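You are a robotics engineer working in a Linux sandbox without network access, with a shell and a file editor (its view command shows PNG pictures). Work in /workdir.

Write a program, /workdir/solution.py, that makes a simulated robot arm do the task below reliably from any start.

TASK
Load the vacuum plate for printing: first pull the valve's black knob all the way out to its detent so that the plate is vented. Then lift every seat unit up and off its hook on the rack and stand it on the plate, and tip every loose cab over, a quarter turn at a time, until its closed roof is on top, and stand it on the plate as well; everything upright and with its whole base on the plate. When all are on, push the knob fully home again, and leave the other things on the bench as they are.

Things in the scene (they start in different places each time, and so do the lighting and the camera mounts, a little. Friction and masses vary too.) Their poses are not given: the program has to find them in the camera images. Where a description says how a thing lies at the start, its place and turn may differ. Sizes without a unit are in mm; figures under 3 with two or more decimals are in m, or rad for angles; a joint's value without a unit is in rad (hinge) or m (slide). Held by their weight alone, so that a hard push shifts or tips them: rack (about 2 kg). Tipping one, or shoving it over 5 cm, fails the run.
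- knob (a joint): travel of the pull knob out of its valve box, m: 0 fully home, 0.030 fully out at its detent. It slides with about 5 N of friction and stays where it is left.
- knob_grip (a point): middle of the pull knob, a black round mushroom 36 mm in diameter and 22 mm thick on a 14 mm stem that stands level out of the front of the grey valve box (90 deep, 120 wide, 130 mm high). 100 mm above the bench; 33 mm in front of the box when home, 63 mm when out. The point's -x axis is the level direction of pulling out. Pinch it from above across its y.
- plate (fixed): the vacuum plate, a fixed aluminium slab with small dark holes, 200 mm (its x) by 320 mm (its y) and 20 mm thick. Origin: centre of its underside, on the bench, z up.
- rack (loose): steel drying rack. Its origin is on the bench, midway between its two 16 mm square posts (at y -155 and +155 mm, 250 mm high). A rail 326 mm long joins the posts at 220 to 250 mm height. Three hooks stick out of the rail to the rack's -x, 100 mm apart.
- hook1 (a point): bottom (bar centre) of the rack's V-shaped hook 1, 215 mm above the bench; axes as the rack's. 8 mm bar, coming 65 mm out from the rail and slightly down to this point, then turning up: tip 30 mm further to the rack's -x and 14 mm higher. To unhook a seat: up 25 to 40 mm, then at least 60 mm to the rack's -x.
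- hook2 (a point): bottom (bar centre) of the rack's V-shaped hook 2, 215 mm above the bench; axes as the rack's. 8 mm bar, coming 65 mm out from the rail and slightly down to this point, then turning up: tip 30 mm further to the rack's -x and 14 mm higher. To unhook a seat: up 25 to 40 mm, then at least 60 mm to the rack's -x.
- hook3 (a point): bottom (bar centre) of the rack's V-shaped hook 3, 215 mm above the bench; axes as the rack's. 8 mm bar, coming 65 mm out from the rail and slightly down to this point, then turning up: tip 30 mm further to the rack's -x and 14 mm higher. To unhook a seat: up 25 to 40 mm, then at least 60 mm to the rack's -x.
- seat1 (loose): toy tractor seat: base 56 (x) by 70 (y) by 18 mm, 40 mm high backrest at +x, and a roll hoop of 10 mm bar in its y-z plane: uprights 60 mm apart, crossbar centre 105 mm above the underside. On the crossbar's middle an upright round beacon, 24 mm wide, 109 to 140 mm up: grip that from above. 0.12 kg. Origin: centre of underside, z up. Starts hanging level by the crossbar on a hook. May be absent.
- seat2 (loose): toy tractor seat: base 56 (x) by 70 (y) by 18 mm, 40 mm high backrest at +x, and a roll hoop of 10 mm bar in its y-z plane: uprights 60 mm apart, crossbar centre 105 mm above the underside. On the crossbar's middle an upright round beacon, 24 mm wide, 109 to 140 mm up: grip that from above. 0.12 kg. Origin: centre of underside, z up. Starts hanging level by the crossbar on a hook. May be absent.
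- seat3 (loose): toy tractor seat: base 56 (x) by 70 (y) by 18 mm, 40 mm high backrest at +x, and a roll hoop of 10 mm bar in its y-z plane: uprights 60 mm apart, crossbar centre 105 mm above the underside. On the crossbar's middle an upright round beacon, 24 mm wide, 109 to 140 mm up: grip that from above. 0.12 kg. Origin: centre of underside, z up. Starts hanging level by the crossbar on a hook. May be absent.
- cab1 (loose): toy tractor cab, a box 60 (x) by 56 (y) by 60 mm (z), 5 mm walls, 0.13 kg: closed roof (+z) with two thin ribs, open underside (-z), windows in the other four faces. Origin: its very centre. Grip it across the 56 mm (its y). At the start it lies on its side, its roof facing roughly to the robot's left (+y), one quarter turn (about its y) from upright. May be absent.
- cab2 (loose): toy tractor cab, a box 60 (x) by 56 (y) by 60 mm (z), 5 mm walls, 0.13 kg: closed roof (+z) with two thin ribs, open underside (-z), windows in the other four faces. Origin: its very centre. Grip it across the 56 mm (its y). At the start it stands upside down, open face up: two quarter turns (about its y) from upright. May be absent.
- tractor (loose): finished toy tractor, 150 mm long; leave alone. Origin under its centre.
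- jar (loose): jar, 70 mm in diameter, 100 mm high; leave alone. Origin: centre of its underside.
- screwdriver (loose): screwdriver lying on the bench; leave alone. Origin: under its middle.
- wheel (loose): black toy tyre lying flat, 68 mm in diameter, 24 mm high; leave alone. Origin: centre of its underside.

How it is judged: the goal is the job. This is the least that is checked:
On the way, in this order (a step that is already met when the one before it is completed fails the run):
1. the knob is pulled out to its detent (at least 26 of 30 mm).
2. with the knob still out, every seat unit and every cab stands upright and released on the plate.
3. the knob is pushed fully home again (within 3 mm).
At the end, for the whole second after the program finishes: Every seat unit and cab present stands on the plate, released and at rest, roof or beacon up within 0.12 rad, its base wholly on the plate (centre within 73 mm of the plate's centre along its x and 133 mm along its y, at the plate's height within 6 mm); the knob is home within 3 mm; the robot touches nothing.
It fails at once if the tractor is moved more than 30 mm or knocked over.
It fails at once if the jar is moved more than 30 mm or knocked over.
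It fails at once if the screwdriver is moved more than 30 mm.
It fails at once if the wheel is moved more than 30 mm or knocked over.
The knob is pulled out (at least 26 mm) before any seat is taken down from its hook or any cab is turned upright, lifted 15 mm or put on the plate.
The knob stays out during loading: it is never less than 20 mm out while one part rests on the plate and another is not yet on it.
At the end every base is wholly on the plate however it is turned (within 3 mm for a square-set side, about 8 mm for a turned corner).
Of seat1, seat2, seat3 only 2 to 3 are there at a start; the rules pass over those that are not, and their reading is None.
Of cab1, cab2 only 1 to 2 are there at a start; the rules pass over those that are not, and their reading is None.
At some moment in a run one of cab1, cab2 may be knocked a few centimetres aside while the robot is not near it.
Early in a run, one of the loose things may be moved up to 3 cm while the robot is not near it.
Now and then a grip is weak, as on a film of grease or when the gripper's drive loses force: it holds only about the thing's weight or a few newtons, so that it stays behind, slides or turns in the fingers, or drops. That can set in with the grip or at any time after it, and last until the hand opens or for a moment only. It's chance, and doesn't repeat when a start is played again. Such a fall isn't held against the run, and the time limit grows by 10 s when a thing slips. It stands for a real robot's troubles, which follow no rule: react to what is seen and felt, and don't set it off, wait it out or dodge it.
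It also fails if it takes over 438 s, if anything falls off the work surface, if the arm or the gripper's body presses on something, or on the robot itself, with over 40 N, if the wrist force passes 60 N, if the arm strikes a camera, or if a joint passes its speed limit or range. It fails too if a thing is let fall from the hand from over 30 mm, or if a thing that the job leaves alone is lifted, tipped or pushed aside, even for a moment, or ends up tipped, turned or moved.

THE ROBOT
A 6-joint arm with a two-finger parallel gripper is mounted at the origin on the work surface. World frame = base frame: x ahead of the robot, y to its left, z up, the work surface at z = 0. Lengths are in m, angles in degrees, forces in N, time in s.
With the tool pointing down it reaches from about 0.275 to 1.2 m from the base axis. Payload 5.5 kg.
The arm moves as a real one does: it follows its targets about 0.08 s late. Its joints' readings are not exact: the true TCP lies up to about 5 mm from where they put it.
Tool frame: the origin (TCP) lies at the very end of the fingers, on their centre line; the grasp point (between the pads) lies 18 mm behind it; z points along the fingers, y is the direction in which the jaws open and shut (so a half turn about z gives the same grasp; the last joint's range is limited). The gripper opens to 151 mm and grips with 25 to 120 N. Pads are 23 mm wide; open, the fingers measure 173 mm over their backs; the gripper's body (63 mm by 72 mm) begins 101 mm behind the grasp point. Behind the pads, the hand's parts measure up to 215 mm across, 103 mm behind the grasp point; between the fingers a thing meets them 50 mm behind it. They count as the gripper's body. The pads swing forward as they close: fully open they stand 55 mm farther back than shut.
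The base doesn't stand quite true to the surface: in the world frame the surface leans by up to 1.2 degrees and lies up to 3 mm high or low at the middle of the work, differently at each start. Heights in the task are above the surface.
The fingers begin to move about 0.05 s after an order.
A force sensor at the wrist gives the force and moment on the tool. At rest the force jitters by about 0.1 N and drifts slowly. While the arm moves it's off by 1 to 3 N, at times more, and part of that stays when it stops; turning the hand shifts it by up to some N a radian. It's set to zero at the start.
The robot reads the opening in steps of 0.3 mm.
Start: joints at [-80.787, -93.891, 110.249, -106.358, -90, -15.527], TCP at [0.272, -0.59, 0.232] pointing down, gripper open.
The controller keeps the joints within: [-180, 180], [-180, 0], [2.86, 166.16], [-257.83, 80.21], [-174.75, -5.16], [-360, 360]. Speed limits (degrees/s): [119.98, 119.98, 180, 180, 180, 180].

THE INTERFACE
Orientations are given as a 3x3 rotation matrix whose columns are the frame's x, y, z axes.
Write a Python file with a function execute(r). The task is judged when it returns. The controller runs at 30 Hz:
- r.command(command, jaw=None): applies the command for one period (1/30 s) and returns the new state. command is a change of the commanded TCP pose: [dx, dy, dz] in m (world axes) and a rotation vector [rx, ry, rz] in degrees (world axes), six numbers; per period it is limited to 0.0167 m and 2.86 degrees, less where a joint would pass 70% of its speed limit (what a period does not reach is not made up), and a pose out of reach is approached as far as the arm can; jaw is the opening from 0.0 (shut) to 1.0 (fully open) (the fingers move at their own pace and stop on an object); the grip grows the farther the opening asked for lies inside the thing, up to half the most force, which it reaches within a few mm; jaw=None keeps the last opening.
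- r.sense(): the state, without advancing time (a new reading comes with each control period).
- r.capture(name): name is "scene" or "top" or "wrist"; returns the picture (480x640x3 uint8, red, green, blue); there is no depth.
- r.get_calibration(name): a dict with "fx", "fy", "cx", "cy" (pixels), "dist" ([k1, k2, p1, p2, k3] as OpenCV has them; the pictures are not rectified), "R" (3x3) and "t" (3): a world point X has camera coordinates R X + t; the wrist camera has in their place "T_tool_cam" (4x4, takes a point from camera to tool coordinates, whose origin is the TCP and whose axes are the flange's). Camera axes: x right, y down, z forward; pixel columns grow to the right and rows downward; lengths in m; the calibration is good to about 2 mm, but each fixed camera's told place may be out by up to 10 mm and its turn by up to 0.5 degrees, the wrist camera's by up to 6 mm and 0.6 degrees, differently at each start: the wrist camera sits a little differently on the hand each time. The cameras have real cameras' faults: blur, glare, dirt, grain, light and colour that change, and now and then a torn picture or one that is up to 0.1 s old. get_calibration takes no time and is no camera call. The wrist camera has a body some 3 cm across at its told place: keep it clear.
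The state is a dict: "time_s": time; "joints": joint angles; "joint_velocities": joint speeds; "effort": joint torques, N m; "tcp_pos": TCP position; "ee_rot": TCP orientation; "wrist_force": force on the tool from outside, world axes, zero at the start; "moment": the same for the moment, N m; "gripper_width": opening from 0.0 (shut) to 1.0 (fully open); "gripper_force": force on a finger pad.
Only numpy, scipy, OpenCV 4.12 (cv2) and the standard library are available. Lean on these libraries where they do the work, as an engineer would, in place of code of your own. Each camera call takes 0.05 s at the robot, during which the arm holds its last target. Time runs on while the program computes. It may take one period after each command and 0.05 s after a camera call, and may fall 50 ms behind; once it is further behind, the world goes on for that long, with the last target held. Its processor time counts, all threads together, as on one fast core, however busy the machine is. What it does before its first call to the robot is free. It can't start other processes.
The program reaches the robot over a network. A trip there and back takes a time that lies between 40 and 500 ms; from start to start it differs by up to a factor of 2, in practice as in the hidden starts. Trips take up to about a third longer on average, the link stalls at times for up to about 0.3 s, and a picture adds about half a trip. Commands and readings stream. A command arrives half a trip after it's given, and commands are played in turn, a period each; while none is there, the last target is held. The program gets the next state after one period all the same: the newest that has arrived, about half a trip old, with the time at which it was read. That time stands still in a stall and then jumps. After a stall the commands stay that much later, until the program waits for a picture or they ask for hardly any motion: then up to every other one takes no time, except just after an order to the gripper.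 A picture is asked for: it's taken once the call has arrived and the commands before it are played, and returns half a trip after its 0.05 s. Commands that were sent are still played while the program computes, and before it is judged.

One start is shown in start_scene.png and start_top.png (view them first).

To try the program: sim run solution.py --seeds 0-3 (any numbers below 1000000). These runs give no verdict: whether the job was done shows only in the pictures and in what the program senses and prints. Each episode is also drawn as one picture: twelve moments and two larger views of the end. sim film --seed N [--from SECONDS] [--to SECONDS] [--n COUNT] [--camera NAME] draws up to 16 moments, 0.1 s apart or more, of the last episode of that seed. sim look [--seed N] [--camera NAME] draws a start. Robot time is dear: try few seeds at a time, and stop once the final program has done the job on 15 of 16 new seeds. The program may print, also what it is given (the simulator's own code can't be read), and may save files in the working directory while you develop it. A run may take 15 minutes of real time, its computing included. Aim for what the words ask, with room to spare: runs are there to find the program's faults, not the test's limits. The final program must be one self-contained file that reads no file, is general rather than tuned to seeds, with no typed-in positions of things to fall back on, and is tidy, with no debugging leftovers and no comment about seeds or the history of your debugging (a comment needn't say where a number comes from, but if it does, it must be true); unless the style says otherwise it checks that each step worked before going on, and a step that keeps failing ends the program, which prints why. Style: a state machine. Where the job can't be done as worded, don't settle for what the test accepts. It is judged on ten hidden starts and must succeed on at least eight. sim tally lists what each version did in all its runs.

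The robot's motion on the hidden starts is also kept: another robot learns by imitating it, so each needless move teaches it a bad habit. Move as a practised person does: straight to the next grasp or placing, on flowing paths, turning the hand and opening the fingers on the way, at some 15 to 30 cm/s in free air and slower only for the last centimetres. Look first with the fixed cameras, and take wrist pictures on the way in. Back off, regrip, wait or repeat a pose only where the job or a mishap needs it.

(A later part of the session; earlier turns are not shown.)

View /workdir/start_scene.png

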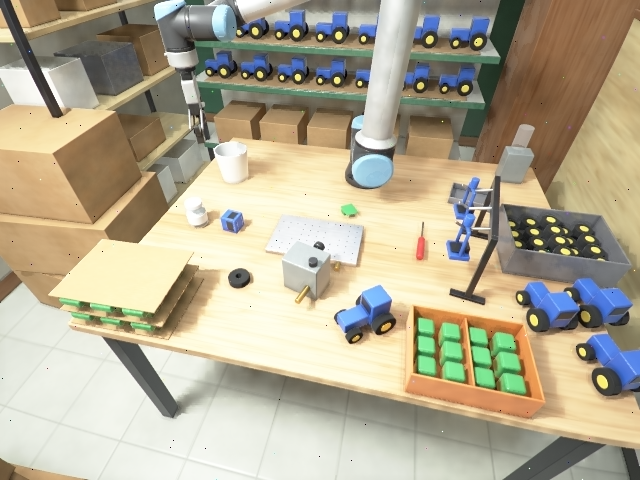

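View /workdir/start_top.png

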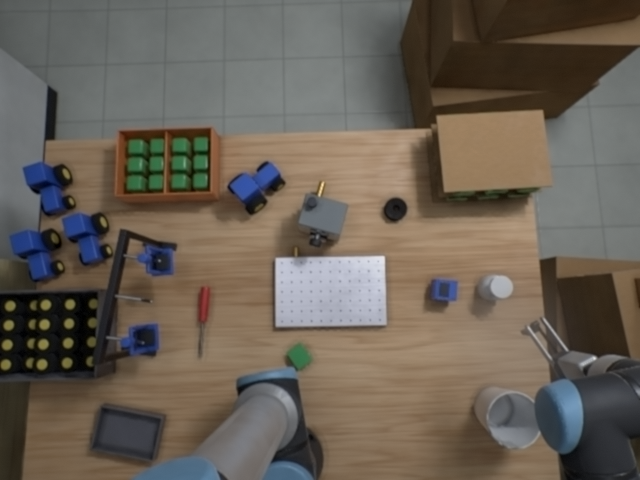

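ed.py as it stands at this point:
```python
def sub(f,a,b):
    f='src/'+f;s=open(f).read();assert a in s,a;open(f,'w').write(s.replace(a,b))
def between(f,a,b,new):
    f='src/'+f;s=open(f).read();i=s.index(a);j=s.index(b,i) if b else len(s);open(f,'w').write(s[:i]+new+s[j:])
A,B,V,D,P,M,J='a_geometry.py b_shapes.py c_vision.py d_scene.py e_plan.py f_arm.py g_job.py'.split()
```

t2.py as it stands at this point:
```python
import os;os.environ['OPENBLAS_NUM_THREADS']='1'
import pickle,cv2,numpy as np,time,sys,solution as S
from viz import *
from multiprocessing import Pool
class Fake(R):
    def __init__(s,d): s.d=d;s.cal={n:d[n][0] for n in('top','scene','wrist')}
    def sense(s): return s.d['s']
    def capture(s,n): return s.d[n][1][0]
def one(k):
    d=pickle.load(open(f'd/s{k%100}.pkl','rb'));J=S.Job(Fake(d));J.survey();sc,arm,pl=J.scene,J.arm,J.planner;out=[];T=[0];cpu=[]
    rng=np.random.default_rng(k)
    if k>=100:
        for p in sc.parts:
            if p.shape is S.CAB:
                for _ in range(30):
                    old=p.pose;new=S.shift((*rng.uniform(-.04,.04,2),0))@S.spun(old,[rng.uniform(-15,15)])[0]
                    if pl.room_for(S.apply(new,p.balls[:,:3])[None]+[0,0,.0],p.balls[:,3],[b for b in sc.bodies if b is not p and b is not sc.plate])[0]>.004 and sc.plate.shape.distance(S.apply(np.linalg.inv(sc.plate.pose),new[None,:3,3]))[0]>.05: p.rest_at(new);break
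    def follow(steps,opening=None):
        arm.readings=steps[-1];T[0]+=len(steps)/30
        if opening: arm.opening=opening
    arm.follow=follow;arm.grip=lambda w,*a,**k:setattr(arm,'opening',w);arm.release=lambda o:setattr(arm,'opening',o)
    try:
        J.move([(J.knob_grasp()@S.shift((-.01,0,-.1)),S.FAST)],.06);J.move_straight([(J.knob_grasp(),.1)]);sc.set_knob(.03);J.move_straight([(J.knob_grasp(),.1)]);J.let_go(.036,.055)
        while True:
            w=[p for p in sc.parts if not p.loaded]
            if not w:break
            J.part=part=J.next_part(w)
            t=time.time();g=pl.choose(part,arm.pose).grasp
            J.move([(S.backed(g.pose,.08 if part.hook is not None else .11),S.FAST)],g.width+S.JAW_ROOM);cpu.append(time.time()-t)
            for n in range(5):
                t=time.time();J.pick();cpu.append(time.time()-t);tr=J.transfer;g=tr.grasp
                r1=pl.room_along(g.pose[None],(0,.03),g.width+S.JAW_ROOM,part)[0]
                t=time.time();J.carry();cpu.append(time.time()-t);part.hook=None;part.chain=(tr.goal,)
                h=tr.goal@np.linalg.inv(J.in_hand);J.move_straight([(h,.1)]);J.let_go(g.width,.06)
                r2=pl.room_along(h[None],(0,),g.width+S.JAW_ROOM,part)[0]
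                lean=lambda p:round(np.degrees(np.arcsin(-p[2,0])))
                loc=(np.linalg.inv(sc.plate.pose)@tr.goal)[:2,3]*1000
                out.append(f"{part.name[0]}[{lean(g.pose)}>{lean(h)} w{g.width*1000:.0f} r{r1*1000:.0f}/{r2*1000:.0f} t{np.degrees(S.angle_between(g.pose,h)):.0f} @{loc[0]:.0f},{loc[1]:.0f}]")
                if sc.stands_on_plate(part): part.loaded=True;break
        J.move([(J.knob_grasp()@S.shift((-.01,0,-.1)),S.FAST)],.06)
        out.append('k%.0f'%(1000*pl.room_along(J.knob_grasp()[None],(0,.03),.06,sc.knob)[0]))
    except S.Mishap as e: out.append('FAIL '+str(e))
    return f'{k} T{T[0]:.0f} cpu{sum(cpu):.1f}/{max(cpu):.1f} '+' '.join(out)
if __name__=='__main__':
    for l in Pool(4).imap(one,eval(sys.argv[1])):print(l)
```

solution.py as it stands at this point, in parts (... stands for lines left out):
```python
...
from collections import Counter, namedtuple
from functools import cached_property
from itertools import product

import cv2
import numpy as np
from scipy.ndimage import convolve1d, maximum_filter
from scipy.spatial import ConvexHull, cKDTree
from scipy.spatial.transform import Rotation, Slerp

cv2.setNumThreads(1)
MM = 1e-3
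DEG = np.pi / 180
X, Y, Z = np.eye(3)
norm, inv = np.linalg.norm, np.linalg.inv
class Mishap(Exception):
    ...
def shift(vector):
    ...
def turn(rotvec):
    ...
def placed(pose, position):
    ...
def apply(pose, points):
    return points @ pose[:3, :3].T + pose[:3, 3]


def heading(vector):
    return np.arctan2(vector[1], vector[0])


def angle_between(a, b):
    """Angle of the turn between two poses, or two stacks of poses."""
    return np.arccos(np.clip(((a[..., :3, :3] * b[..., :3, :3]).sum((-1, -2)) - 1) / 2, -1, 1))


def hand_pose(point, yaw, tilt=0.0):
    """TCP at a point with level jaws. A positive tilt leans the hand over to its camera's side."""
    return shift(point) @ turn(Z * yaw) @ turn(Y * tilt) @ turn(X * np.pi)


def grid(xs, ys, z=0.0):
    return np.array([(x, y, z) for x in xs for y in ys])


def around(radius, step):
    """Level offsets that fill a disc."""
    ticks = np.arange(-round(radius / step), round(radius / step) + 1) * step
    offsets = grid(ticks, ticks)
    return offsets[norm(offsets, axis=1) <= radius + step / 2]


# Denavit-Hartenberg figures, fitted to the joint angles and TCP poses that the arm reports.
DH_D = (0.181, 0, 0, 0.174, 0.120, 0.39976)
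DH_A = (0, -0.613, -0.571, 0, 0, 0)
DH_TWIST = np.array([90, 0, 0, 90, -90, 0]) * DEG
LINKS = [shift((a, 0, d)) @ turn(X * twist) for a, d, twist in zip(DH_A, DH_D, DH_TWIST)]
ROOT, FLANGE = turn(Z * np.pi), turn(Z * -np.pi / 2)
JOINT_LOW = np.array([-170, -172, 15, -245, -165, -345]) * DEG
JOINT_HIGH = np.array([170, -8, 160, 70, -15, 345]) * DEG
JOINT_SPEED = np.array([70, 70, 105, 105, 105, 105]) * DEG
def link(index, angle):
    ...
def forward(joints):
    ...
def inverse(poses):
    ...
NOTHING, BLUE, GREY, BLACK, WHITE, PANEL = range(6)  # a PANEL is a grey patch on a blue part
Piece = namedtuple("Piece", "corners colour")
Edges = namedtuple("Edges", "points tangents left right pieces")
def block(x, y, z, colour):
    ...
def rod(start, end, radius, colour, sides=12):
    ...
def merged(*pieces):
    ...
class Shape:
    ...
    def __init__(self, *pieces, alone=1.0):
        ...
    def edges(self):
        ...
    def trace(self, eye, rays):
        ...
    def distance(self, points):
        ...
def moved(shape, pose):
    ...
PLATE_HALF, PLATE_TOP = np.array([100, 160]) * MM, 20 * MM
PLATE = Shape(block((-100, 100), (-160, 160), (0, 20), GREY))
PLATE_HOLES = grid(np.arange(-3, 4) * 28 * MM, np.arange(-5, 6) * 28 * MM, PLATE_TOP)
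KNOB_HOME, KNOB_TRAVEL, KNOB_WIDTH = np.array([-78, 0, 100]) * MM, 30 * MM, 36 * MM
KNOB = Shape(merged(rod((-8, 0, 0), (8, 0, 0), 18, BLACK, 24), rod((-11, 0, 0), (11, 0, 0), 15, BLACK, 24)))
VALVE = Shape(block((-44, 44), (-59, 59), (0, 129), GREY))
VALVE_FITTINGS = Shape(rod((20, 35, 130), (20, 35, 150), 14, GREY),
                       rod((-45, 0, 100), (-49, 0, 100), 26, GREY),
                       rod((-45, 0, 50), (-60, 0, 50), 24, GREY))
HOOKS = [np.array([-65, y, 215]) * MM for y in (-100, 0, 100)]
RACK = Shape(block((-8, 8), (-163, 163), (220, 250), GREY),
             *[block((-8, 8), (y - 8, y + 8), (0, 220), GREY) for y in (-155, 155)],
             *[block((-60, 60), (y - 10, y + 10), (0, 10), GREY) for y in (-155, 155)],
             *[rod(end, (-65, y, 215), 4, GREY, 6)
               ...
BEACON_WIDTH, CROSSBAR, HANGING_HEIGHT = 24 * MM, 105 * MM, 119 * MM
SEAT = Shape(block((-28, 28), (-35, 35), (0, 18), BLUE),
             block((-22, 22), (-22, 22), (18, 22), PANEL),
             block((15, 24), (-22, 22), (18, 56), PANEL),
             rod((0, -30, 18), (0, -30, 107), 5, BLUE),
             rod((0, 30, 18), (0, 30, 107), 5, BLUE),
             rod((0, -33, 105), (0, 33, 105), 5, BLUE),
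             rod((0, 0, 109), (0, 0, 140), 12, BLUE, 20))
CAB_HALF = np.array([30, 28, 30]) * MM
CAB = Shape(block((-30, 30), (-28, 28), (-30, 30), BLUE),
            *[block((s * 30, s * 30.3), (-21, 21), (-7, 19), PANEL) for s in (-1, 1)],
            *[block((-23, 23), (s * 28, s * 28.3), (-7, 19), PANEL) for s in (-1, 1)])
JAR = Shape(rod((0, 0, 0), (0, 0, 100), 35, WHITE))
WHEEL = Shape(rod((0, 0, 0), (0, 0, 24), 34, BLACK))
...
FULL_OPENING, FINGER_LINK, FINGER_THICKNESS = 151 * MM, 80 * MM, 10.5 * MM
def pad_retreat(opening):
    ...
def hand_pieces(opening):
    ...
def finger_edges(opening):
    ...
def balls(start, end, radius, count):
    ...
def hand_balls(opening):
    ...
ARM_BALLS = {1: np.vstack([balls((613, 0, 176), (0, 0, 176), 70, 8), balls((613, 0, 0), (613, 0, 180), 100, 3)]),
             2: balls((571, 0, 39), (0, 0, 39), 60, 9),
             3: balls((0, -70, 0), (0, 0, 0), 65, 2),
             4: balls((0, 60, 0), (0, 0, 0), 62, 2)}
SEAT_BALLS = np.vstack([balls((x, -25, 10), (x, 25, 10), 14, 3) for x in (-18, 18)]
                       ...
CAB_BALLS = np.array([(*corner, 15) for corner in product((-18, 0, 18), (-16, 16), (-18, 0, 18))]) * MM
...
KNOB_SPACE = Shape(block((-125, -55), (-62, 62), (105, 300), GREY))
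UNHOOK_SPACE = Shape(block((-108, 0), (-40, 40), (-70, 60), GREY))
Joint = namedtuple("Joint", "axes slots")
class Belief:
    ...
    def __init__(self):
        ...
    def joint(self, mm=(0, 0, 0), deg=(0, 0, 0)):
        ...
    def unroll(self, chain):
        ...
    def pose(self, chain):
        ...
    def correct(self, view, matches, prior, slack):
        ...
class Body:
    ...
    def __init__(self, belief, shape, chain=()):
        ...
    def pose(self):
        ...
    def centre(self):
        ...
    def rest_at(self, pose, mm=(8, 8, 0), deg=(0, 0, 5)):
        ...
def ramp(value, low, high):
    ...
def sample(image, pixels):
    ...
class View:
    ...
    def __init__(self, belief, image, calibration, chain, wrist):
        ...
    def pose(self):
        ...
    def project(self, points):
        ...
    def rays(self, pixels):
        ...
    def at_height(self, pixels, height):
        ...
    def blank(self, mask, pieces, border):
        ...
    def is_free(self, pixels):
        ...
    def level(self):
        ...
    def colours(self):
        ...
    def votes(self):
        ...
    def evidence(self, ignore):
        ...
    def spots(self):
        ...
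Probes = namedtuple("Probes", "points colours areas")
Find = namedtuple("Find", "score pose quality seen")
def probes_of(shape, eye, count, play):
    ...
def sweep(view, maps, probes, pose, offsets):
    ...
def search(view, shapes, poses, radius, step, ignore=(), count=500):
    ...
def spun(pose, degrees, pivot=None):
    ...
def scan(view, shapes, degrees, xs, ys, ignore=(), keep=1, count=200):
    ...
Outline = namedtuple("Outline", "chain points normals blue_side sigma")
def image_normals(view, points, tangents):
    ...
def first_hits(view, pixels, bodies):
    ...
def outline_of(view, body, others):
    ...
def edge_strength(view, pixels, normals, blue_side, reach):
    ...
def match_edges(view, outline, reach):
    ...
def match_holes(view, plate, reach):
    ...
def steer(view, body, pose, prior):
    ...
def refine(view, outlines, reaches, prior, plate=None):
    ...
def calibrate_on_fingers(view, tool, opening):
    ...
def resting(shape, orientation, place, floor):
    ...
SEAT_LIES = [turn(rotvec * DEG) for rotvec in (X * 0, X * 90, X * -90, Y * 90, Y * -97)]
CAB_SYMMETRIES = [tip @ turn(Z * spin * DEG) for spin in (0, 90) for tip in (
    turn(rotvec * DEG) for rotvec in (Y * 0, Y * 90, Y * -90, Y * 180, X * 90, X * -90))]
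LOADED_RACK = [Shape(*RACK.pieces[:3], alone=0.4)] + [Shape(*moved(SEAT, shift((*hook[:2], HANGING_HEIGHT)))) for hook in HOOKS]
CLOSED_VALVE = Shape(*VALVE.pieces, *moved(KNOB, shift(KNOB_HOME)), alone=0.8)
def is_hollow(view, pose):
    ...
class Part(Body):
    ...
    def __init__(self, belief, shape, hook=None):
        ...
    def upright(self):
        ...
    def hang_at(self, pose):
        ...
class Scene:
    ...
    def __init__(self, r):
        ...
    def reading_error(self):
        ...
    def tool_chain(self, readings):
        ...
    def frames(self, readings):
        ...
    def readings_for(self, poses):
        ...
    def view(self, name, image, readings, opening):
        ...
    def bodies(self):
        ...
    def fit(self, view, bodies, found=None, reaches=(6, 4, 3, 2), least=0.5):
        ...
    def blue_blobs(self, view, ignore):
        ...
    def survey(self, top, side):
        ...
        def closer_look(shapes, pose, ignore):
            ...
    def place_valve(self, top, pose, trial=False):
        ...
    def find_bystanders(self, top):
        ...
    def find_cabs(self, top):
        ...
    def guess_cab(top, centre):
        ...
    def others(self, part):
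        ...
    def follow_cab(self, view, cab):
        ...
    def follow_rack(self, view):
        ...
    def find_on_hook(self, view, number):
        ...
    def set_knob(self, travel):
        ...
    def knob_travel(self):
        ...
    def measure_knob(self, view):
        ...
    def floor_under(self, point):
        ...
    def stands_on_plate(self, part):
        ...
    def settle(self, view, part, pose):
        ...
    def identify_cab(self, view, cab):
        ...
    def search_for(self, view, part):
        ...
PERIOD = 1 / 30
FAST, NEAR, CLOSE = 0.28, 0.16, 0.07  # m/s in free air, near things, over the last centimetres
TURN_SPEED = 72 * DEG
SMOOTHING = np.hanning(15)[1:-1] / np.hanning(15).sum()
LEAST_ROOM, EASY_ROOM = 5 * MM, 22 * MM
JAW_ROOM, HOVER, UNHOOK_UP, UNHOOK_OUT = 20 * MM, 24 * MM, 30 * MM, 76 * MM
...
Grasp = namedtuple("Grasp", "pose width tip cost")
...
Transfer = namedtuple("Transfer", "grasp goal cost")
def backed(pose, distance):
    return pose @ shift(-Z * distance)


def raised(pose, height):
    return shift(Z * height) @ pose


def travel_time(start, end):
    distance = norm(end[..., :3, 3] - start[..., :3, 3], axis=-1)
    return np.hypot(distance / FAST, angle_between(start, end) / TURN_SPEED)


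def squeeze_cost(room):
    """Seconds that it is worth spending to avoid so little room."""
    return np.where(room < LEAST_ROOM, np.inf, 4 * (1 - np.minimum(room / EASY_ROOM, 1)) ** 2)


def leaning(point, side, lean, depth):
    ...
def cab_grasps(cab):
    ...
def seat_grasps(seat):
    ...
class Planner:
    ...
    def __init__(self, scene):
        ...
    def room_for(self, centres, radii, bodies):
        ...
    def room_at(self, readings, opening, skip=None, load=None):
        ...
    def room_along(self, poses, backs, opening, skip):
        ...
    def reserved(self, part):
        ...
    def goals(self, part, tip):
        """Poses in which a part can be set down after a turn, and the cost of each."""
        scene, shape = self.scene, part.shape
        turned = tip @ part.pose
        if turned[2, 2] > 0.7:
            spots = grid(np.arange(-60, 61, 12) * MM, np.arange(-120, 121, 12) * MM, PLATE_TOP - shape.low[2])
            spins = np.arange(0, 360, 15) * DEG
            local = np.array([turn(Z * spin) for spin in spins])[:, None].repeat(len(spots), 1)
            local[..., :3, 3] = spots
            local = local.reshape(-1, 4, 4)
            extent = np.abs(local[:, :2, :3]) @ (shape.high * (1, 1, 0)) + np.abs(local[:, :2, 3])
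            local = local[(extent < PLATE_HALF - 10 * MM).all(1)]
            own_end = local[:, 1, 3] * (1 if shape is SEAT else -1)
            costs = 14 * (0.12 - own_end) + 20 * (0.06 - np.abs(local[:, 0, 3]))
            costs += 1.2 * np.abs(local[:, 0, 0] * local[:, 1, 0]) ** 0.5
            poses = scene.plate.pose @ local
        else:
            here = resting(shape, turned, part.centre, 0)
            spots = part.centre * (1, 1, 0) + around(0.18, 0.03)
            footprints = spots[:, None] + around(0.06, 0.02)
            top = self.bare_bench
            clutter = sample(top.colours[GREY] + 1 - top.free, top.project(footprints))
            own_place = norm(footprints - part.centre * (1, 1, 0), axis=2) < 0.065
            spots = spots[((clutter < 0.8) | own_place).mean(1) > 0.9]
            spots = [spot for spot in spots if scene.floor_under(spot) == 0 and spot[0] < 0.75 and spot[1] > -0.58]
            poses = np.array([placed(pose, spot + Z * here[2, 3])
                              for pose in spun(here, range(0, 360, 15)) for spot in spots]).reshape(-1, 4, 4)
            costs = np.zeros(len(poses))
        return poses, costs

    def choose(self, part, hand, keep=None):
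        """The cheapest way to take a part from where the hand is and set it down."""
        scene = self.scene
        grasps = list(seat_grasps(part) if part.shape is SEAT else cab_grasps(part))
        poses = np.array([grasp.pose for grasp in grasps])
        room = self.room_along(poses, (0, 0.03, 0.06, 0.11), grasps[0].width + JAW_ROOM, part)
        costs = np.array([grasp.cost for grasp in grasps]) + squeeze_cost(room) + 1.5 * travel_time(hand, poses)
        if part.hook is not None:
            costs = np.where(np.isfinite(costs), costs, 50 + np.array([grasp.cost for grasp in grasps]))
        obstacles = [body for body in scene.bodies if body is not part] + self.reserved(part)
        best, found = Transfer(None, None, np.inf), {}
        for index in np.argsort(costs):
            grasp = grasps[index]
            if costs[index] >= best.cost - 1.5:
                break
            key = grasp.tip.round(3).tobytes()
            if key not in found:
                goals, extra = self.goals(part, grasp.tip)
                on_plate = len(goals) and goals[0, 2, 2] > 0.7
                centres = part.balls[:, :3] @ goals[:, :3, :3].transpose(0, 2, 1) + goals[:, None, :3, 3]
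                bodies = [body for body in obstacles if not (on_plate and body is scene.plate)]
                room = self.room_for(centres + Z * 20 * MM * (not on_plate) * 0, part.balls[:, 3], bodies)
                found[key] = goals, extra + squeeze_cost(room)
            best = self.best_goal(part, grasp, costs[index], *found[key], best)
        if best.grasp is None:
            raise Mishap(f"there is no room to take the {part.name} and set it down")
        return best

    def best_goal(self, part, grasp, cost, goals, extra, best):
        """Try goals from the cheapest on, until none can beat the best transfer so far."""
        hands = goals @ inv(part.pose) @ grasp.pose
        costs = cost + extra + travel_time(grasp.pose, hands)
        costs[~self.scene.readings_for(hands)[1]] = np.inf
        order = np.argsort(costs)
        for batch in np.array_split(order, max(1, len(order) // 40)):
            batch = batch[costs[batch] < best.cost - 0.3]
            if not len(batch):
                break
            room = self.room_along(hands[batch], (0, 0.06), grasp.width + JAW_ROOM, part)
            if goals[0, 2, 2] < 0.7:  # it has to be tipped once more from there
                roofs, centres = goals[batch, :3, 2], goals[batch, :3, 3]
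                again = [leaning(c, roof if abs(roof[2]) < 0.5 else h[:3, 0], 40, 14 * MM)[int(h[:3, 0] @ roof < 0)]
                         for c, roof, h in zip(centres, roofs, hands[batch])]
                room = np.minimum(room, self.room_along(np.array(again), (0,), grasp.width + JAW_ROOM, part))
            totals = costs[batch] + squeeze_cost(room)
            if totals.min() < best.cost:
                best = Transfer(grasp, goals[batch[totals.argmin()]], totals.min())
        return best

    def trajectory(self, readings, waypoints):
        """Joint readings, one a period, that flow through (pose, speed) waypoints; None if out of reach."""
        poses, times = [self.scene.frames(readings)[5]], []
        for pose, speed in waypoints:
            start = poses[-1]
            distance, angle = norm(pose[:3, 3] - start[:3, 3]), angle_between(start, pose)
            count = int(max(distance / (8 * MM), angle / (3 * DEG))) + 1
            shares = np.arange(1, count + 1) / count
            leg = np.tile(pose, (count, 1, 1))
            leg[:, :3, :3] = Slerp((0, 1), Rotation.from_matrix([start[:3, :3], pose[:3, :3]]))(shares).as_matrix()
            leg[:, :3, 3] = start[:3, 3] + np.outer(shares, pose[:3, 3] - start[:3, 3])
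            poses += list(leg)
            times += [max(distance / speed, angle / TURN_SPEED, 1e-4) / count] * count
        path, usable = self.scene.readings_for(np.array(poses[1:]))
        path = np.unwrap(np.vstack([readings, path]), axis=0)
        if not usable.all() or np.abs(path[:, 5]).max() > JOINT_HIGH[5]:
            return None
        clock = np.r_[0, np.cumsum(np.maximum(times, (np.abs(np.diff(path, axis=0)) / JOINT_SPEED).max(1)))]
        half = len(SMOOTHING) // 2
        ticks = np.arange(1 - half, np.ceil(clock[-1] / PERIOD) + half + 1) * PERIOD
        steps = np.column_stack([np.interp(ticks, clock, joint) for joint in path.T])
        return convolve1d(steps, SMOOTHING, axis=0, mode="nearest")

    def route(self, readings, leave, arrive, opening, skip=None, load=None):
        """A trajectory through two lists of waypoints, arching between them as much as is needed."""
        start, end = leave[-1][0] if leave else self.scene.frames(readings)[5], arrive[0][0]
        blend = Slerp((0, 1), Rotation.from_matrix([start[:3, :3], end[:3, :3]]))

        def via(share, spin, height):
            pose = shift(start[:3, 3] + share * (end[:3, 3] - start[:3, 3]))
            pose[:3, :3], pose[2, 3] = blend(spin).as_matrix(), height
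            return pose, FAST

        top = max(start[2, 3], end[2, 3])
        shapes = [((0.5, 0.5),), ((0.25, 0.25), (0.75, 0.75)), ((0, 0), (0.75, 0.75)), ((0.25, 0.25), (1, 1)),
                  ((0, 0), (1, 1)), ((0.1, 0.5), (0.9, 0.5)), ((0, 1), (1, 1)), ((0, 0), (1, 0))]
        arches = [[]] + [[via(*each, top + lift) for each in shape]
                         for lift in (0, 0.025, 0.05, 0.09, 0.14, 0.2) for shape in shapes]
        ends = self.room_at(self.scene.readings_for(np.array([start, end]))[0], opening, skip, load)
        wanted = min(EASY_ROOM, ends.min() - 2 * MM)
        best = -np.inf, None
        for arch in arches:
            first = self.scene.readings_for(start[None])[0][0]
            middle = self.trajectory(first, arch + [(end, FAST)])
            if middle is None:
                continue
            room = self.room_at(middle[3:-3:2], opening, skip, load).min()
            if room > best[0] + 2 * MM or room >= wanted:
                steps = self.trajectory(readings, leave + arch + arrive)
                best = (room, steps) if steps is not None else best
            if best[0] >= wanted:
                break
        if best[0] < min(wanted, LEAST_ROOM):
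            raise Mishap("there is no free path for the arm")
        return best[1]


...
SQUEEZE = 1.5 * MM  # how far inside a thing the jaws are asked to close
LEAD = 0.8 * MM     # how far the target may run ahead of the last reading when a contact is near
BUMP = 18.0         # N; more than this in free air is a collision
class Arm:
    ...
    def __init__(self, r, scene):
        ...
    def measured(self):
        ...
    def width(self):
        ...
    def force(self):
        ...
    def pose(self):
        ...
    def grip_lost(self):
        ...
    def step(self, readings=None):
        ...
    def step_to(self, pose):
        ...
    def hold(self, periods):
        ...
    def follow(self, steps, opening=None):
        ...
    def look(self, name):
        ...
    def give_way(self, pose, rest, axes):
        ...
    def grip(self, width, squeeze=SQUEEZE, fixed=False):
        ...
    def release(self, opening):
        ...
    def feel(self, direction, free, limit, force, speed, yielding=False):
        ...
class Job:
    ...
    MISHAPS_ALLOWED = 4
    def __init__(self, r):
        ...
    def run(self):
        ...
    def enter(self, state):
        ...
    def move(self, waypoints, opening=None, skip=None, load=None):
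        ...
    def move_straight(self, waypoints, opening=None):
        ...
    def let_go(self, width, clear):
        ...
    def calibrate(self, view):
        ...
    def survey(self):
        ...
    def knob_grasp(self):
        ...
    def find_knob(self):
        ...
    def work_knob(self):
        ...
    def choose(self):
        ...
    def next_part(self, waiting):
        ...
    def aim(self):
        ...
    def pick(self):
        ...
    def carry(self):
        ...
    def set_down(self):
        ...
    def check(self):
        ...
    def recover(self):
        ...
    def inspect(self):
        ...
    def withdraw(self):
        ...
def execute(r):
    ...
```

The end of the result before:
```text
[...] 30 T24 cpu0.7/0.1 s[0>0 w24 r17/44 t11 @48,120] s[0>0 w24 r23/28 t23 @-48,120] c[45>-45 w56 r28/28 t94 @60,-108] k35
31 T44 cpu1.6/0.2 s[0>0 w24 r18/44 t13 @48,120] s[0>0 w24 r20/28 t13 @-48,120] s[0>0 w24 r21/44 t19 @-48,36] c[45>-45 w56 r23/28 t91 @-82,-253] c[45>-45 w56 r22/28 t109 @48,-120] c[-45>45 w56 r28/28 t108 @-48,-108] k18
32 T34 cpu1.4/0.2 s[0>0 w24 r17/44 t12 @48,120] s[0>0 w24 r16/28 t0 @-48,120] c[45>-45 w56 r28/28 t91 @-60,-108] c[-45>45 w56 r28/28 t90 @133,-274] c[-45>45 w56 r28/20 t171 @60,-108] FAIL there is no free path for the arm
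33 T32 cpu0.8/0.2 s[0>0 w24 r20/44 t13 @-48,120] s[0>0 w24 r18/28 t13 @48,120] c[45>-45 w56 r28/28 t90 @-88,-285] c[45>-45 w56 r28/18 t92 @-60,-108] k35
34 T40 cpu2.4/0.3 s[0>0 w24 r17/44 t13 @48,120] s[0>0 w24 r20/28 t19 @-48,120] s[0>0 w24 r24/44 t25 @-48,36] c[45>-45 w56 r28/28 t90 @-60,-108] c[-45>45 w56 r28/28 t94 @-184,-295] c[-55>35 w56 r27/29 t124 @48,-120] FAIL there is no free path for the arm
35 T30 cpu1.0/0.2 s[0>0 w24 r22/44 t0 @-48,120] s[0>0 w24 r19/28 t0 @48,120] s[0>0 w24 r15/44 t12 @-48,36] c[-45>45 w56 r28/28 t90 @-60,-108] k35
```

```bash
cd /workdir; sed -i "s/except S.Mishap as e: out.append('FAIL '+str(e))/except S.Mishap as e: out.append('FAIL '+str(e)+str(np.degrees(arm.readings).round()))/" t2.py; python3 t2.py "[2,8,9,19,23,26,32,34]" | grep -o "FAIL.*"
```

```text
FAIL there is no free path for the arm[ -64.  -87.  130.  -91.  -72. -341.]
FAIL there is no free path for the arm[ -76.  -99.  158. -161.  -46. -253.]
FAIL there is no free path for the arm[ -71.  -98.  159. -167.  -47. -247.]
FAIL there is no free path for the arm[  14.  -54.  152. -245. -129.  202.]
FAIL there is no free path for the arm[ -71.  -96.  159. -174.  -49. -240.]
FAIL there is no free path for the arm[ -42.  -77.  131. -155. -123. -291.]
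FAIL there is no free path for the arm[ -49.  -80.  123.  -96.  -62. -328.]
FAIL there is no free path for the arm[ -59. -102.  155. -162.  -60. -235.]
```

```bash
cd /workdir; python3 - <<'E'
from ed import *
sub(A,"import Rotation, Slerp","import Rotation")
between(A,"def angle_between","def grid",'''def hand_pose(point, yaw, tilt=0.0):
    """TCP at a point with level jaws. A positive tilt leans the hand over to its camera's side."""
    return shift(point) @ turn(Z * yaw) @ turn(Y * tilt) @ turn(X * np.pi)


def hand_coordinates(poses):
    """x, y, z, yaw, tilt and roll of hand poses. Moving in these never winds the wrist up."""
    angles = Rotation.from_matrix(poses[..., :3, :3] * (1, -1, -1)).as_euler("ZYX")
    return np.concatenate([poses[..., :3, 3], angles], -1)


def hand_poses(coordinates):
    poses = np.tile(np.eye(4), (len(coordinates), 1, 1))
    poses[:, :3, :3] = Rotation.from_euler("ZYX", coordinates[:, 3:]).as_matrix() * (1, -1, -1)
    poses[:, :3, 3] = coordinates[:, :3]
    return poses


''')
between(P,"def travel_time","def squeeze_cost",'''def travel_time(start, ends):
    """Seconds from one hand pose to each of some others; inf where the yaw is near a half turn."""
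    start, ends = hand_coordinates(start), hand_coordinates(ends)
    time = np.hypot(norm((ends - start)[:, :3], axis=1) / FAST, norm((ends - start)[:, 3:], axis=1) / TURN_SPEED)
    return np.where(np.abs(ends[:, 3]) < 168 * DEG, time, np.inf)


''')
between(P,"        poses, times = [self","        path = np.unwrap",'''        points, times = [hand_coordinates(self.scene.frames(readings)[5])], []
        for pose, speed in waypoints:
            start, end = points[-1], hand_coordinates(pose)
            distance, angle = norm((end - start)[:3]), norm((end - start)[3:])
            count = int(max(distance / (8 * MM), angle / (3 * DEG))) + 1
            points += list(np.linspace(start, end, count + 1)[1:])
            times += [max(distance / speed, angle / TURN_SPEED, 1e-4) / count] * count
        path, usable = self.scene.readings_for(hand_poses(np.array(points[1:])))
''')
between(P,"        blend = Slerp","        top = max(",'''        a, b = hand_coordinates(np.array([start, end]))

        def via(share, spin, height):
            point = a + (b - a) * np.repeat([share, spin], 3)
            point[2] = height
            return hand_poses(point[None])[0], FAST

''')
sub(P,"""            costs = np.zeros(len(poses))
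""","""            costs = 0.8 * np.arccos(np.clip(poses[:, 1, 2], -1, 1)) / TURN_SPEED  # roof to the left suits the plate
""")
sub(P,"centres + Z * 20 * MM * (not on_plate) * 0,","centres,")
sub(P,"""        costs[~self.scene.readings_for(hands)[1]] = np.inf""","""        costs[~self.scene.readings_for(hands)[1]] = np.inf""")
s=open('t2.py').read().replace("np.degrees(S.angle_between(g.pose,h))","np.degrees(np.linalg.norm((S.hand_coordinates(g.pose)-S.hand_coordinates(h))[3:]))");open('t2.py','w').write(s)
E
sh build.sh; python3 t2.py "list(range(36))+list(range(100,136))" | sed 's/s\[[^]]*\] //g'
cat > dbg_tail.py <<'E'

import pickle as _pk, hashlib as _h, time as _t, traceback as _tb
class _Rec:
    def __init__(s,r): s.r=r;s.pics=[];s.log=[];s.cal={n:r.get_calibration(n) for n in('top','scene','wrist')}
    def get_calibration(s,n): return s.cal[n]
    def sense(s): x=s.r.sense();s.log.append(('s',x));return x
    def command(s,c,j=None): x=s.r.command(c,j);s.log.append(('c',x,c,j));return x
    def capture(s,n): x=s.r.capture(n);s.log.append(('p',n,x));return x
class _Job(Job):
    def enter(s,state):
        s.scene.q=[];s.scene.support=[];s.slip=[];s.lowered=[];s.arm.log=[];t=s.arm.state['time_s']
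        try: return state()
        finally:
            f=lambda v,k=1:' '.join('%.2f'%(k*x) if x is not None else 'None' for x in v)
            L=np.array(s.arm.log[-1]) if s.arm.log else []
            print('%5.1f %-9s'%(t,state.__name__),'sup',f(s.scene.support),'| q',s.scene.q if s.scene.q and isinstance(s.scene.q[0],tuple) else f(s.scene.q),'|',f(s.slip,1000),f(s.lowered,1000),'g%.0f'%s.arm.state['gripper_force'],flush=True)
            s.logs.append((state.__name__,s.arm.log))
def execute(r):
    r=_Rec(r);j=_Job(r);j.logs=[]
    name='/workdir/d/run_%s.pkl'%_h.md5(r.cal['top']['t'].tobytes()).hexdigest()[:4];print(name)
    try: j.run()
    except Exception: print(_tb.format_exc())
    finally: _pk.dump((r.cal,r.log,j.logs),open(name,'wb'))
E
cat > build.sh <<'E'
cat src/[a-z]_*.py > solution.py; cat solution.py dbg_tail.py > dbg.py
E
sh build.sh
```

```bash
cd /workdir; sim run dbg.py --seeds 10
```

```text
0 T36 cpu1.2/0.2 c[45>-45 w56 r28/28 t91 @-60,-108] c[-45>45 w56 r28/26 t95 @-41,-491] c[-45>45 w56 r28/24 t129 @48,-108] k30
1 T25 cpu0.6/0.1 c[45>-45 w56 r28/28 t92 @-60,-108] k35
2 T34 cpu1.0/0.2 c[45>-45 w56 r28/28 t91 @22,-266] c[45>-45 w56 r28/28 t90 @60,-108] c[45>-45 w56 r28/20 t91 @-60,-108] k35
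3 T30 cpu0.9/0.2 c[-45>45 w56 r17/28 t101 @123,-358] c[-45>45 w56 r28/28 t90 @60,-108] k34
4 T40 cpu1.3/0.2 c[45>-45 w56 r28/28 t95 @-16,-393] c[45>-45 w56 r28/28 t90 @-60,-108] c[-45>45 w56 r15/26 t150 @172,-335] c[-45>45 w56 r28/20 t93 @60,-108] k35
5 T31 cpu1.0/0.2 c[45>-45 w56 r28/28 t90 @60,-108] k35
6 T24 cpu0.5/0.1 c[45>-45 w56 r28/28 t91 @-60,-108] k35
7 T40 cpu1.6/0.3 c[0>0 w56 r33/33 t30 @-67,-258] c[35>-55 w56 r29/27 t90 @-60,-108] c[-45>45 w56 r27/28 t101 @193,-296] c[-55>35 w56 r27/14 t95 @48,-36] k11
8 T30 cpu0.8/0.2 c[45>-45 w56 r28/28 t90 @124,-280] c[45>-45 w56 r28/28 t90 @60,-108] k35
9 T36 cpu1.2/0.2 c[45>-45 w56 r28/28 t95 @45,-312] c[35>-55 w56 r29/27 t90 @-60,-108] k35
10 T40 cpu1.5/0.2 c[-45>45 w56 r9/28 t91 @60,-108] c[-25>65 w56 r30/25 t91 @-102,-466] c[-35>55 w56 r29/19 t90 @-60,-108] k35
11 T34 cpu0.9/0.1 c[45>-45 w56 r28/28 t91 @130,-321] c[45>-45 w56 r28/28 t90 @60,-108] k35
12 T37 cpu1.0/0.1 c[45>-45 w56 r27/27 t95 @9,-211] c[35>-55 w56 r29/27 t90 @60,-108] c[45>-45 w56 r28/20 t91 @-60,-108] k26
13 T30 cpu0.8/0.1 c[45>-45 w56 r28/28 t90 @-60,-108] k35
14 T28 cpu0.7/0.2 c[-45>45 w56 r28/28 t90 @52,-321] c[-45>45 w56 r28/28 t90 @-60,-108] k35
15 T46 cpu1.7/0.3 c[-45>45 w56 r28/28 t150 @-51,-231] c[-45>45 w56 r28/28 t92 @-60,-108] c[45>-45 w56 r28/28 t138 @134,-324] c[35>-55 w56 r29/18 t109 @60,24] k35
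16 T26 cpu0.7/0.2 c[-45>45 w56 r28/20 t92 @-60,-108] k35
17 T35 cpu1.1/0.2 c[25>-65 w56 r27/26 t91 @117,-412] c[45>-45 w56 r28/28 t91 @60,-108] c[45>-45 w56 r28/20 t99 @-60,-108] k35
18 T35 cpu1.1/0.2 c[45>-45 w56 r28/25 t101 @-11,-266] c[45>-45 w56 r28/28 t90 @-60,-108] c[45>-45 w56 r28/20 t94 @60,-108] k35
19 T38 cpu2.7/0.7 c[-45>45 w56 r23/28 t91 @-69,-359] c[-45>45 w56 r19/21 t90 @-60,-96] c[-25>65 w56 r30/8 t223 @-12,-12] k35
20 T35 cpu1.8/0.3 c[-35>55 w56 r29/27 t95 @-3,-518] c[-45>45 w56 r19/28 t123 @48,-120] k35
21 T30 cpu1.0/0.2 c[35>-55 w56 r22/27 t90 @-60,-108] k35
22 T44 cpu1.9/0.2 c[-45>45 w56 r22/28 t90 @60,-108] c[45>-45 w56 r26/28 t95 @194,-233] c[55>-35 w56 r27/20 t90 @-48,-108] k22
23 T43 cpu1.9/0.3 c[45>-45 w56 r28/28 t94 @-60,-108] c[35>-55 w56 r29/27 t91 @-223,-373] c[35>-55 w56 r29/19 t90 @60,-108] k34
24 T29 cpu1.0/0.2 c[45>-45 w56 r28/28 t95 @-48,-266] c[45>-45 w56 r27/28 t90 @-60,-108] k35
25 T42 cpu2.4/0.3 c[35>-55 w56 r29/27 t90 @-60,-108] c[-45>45 w56 r17/28 t150 @-7,-319] c[-35>55 w56 r29/16 t100 @48,-108] k12
26 T43 cpu2.1/0.3 c[25>-65 w56 r30/26 t101 @-215,-535] c[35>-55 w56 r29/27 t90 @-60,-108] c[25>-65 w56 r30/26 t133 @48,-108] k35
27 T36 cpu1.7/0.3 c[-45>45 w56 r28/28 t92 @-60,-108] c[-45>45 w56 r28/28 t101 @119,-409] c[-45>45 w56 r28/19 t90 @60,-24] k35
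28 T30 cpu1.3/0.3 c[-25>65 w56 r30/22 t101 @-145,-403] c[-35>55 w56 r29/27 t90 @-60,-108] k35
29 T34 cpu1.6/0.2 c[-45>45 w56 r28/23 t91 @-74,-336] c[-45>45 w56 r28/28 t90 @-60,-108] c[-45>45 w56 r28/18 t90 @-60,0] k35
30 T24 cpu0.7/0.2 c[45>-45 w56 r28/28 t95 @60,-108] k35
31 T42 cpu2.0/0.3 c[-35>55 w56 r29/16 t95 @-204,-340] c[-35>55 w56 r29/27 t90 @-60,-108] c[-45>45 w56 r28/15 t90 @60,-108] k11
32 T34 cpu1.4/0.3 c[45>-45 w56 r28/28 t91 @-60,-108] c[45>-45 w56 r28/28 t91 @133,-334] c[45>-45 w56 r28/20 t90 @60,-108] k35
33 T32 cpu0.8/0.2 c[-45>45 w56 r28/28 t91 @-61,-346] c[-45>45 w56 r28/28 t90 @-60,-108] k35
34 T43 cpu2.2/0.4 c[45>-45 w56 r28/28 t90 @-60,-108] c[-45>45 w56 r28/28 t101 @-275,-324] c[-55>35 w56 r22/20 t90 @48,-108] k12
35 T30 cpu1.4/0.3 c[-45>45 w56 r28/28 t90 @-60,-108] k35
100 T36 cpu1.7/0.3 c[45>-45 w56 r28/28 t90 @-60,-108] c[-45>45 w56 r28/28 t95 @-47,-483] c[-45>45 w56 r28/24 t131 @48,-108] k30
101 T25 cpu0.9/0.1 c[45>-45 w56 r28/28 t90 @-60,-108] k35
102 T34 cpu1.6/0.3 c[35>-55 w56 r29/27 t91 @25,-229] c[45>-45 w56 r28/28 t90 @60,-108] c[45>-45 w56 r28/20 t91 @-60,-108] k35
103 T30 cpu1.0/0.3 c[-45>45 w56 r28/28 t101 @137,-380] c[-45>45 w56 r24/28 t90 @60,-108] k34
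104 T40 cpu2.1/0.3 c[45>-45 w56 r28/28 t95 @-47,-402] c[45>-45 w56 r28/28 t90 @-60,-108] c[-45>45 w60 r29/27 t95 @169,-350] c[-45>45 w60 r27/22 t137 @48,-108] k35
105 T31 cpu1.4/0.3 c[35>-55 w56 r24/27 t90 @60,-108] k35
106 T24 cpu0.7/0.1 c[45>-45 w56 r28/28 t90 @-60,-108] k35
107 T40 cpu2.1/0.3 c[0>0 w56 r33/33 t30 @-55,-260] c[45>-45 w56 r28/28 t90 @-60,-108] c[-45>45 w56 r17/28 t108 @212,-297] c[-55>35 w56 r27/14 t96 @48,-36] k11
108 T30 cpu1.0/0.2 c[45>-45 w56 r23/26 t91 @122,-299] c[45>-45 w56 r28/28 t90 @60,-108] k35
109 T36 cpu1.8/0.3 c[35>-55 w56 r29/24 t101 @49,-285] c[45>-45 w56 r19/28 t90 @-60,-108] k35
110 T44 cpu1.8/0.2 c[25>25 w56 r26/30 t15 @30,-316] c[-45>45 w56 r26/28 t90 @60,-108] c[35>-55 w56 r20/27 t150 @-102,-457] c[45>-45 w56 r28/20 t95 @-60,-108] k35
111 T34 cpu1.5/0.2 c[45>-45 w56 r15/28 t95 @113,-270] c[35>-55 w56 r29/27 t90 @60,-108] k35
112 T37 cpu1.1/0.2 c[25>-65 w56 r30/26 t92 @60,-108] c[45>-45 w56 r16/22 t95 @-150,-241] c[45>-45 w56 r28/20 t90 @-60,-108] k26
113 T30 cpu1.0/0.1 c[45>-45 w56 r28/28 t92 @-60,-108] k35
114 T28 cpu1.0/0.3 c[-45>45 w56 r28/28 t90 @69,-351] c[-45>45 w56 r28/28 t90 @-60,-108] k35
115 T46 cpu2.2/0.5 c[-45>45 w56 r28/23 t150 @-5,-220] c[-45>45 w56 r28/28 t93 @-60,-108] c[45>-45 w56 r23/28 t138 @129,-304] c[35>-55 w56 r20/18 t115 @60,24] k35
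116 T26 cpu0.8/0.2 c[-45>45 w56 r28/20 t90 @-60,-108] k35
117 T35 cpu1.4/0.2 c[45>-45 w60 r23/27 t127 @86,-380] c[45>-45 w60 r18/29 t90 @48,-120] c[45>-45 w56 r28/26 t90 @-48,-108] k35
118 T35 cpu1.2/0.2 c[35>-55 w56 r25/27 t101 @81,-226] c[45>-45 w56 r28/28 t90 @60,-108] c[45>-45 w56 r28/20 t99 @-60,-108] k35
119 T38 cpu2.5/0.5 c[-45>45 w56 r25/25 t91 @-94,-368] c[-45>45 w56 r28/21 t90 @-60,-96] c[-25>65 w56 r30/8 t236 @-12,-12] k35
120 T35 cpu1.9/0.3 c[-35>55 w56 r29/27 t95 @25,-524] c[-35>55 w56 r29/27 t129 @48,-120] k35
121 T30 cpu1.3/0.2 c[35>-55 w56 r29/27 t90 @-60,-108] k35
122 T43 cpu1.9/0.2 c[45>-45 w56 r24/28 t95 @200,-237] c[45>-45 w56 r18/23 t90 @-48,-108] c[-45>45 w56 r19/13 t93 @48,-108] k33
123 T43 cpu2.4/0.2 c[45>-45 w56 r28/28 t97 @-60,-108] c[25>-65 w56 r30/26 t95 @-219,-369] c[35>-55 w56 r29/19 t90 @60,-108] k34
124 T29 cpu1.0/0.2 c[45>-45 w56 r28/25 t91 @5,-243] c[45>-45 w56 r28/28 t90 @60,-108] k35
125 T41 cpu2.5/0.3 c[35>-55 w56 r17/27 t90 @-60,-108] c[35>-55 w56 r29/20 t90 @27,-352] c[35>-55 w56 r29/16 t90 @48,-108] k12
126 T43 cpu2.7/0.3 c[25>-65 w56 r30/26 t95 @-224,-560] c[35>-55 w56 r29/27 t90 @-60,-108] c[25>-65 w56 r29/26 t142 @48,-108] k35
127 T36 cpu2.1/0.3 c[-45>45 w56 r28/28 t93 @-60,-108] c[-45>45 w56 r28/28 t95 @152,-423] c[-45>45 w56 r28/19 t90 @60,-24] k35
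128 T29 cpu1.3/0.3 c[-25>65 w56 r30/25 t101 @-135,-345] c[-45>45 w56 r28/28 t90 @-60,-108] k35
129 T35 cpu2.2/0.3 c[-45>45 w56 r28/24 t91 @-43,-313] c[-45>45 w56 r28/28 t90 @-60,-108] c[-45>45 w56 r28/14 t90 @-60,-12] k35
130 T24 cpu0.9/0.2 c[45>-45 w56 r28/28 t93 @60,-108] k35
131 T43 cpu1.9/0.2 c[-45>45 w56 r28/28 t90 @-60,-108] c[35>-55 w56 r26/27 t138 @-173,-344] c[35>-55 w56 r29/19 t94 @60,-108] k11
132 T30 cpu1.5/0.3 c[25>-65 w56 r30/26 t92 @-60,-108] c[-45>45 w56 r19/28 t108 @163,-277] FAIL there is no free path for the arm[ -30.  -54.   84.  -76. -101. -191.]
133 T31 cpu1.1/0.3 c[-45>45 w56 r28/28 t91 @-53,-345] c[-45>45 w56 r28/28 t90 @-60,-108] k35
134 T37 cpu1.8/0.3 c[45>-45 w56 r18/28 t91 @-60,-108] c[-45>45 w56 r28/28 t101 @-208,-355] FAIL there is no free path for the arm[ -57.  -70.  111.  -93. -115. -208.]
135 T30 cpu1.1/0.2 c[-45>45 w56 r28/28 t90 @-60,-108] k35
```

```text
seed 10: ran (66.73 s, 1.15 s of it while the program computed)
  peaks (forces smoothed over 0.04 s; joint_speed as a share of its limit): {'wrist_N': 25.31, 'joint_speed': 0.24}
  printed:
    /workdir/d/run_b3fb.pkl
      0.0 survey    sup 0.84 | q 0.70 0.98 0.60 0.90 0.90 0.84 |   g0
      1.2 find_knob sup 0.81 | q  |   g0
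      4.3 work_knob sup  | q  |   g16
    27.0 s, work_knob: the knob's end stop was not felt
     27.0 find_knob sup 0.60 | q  |   g0
     28.5 work_knob sup  | q  |   g16
    51.2 s, work_knob: the knob's end stop was not felt
     51.2 find_knob sup 0.77 | q  |   g0
     52.7 work_knob sup  | q  |   g15
    55.9 s, work_knob: the knob's end stop was not felt
     55.9 find_knob sup  | q  |   g0
    56.0 s, find_knob: the hand bumped into something
     56.0 find_knob sup 0.75 | q  |   g0
     57.3 work_knob sup  | q  |   g15
    60.5 s, work_knob: the knob's end stop was not felt
     60.5 find_knob sup  | q  |   g0
    60.6 s, find_knob: the hand bumped into something
     60.6 find_knob sup 0.77 | q  |   g0
     62.0 work_knob sup  | q  |   g15
    65.2 s, work_knob: the knob's end stop was not felt
    Stopping: work_knob keeps failing.
seed 10 drawn, picture: /workdir/pics/film_39_10.png
1 run
```

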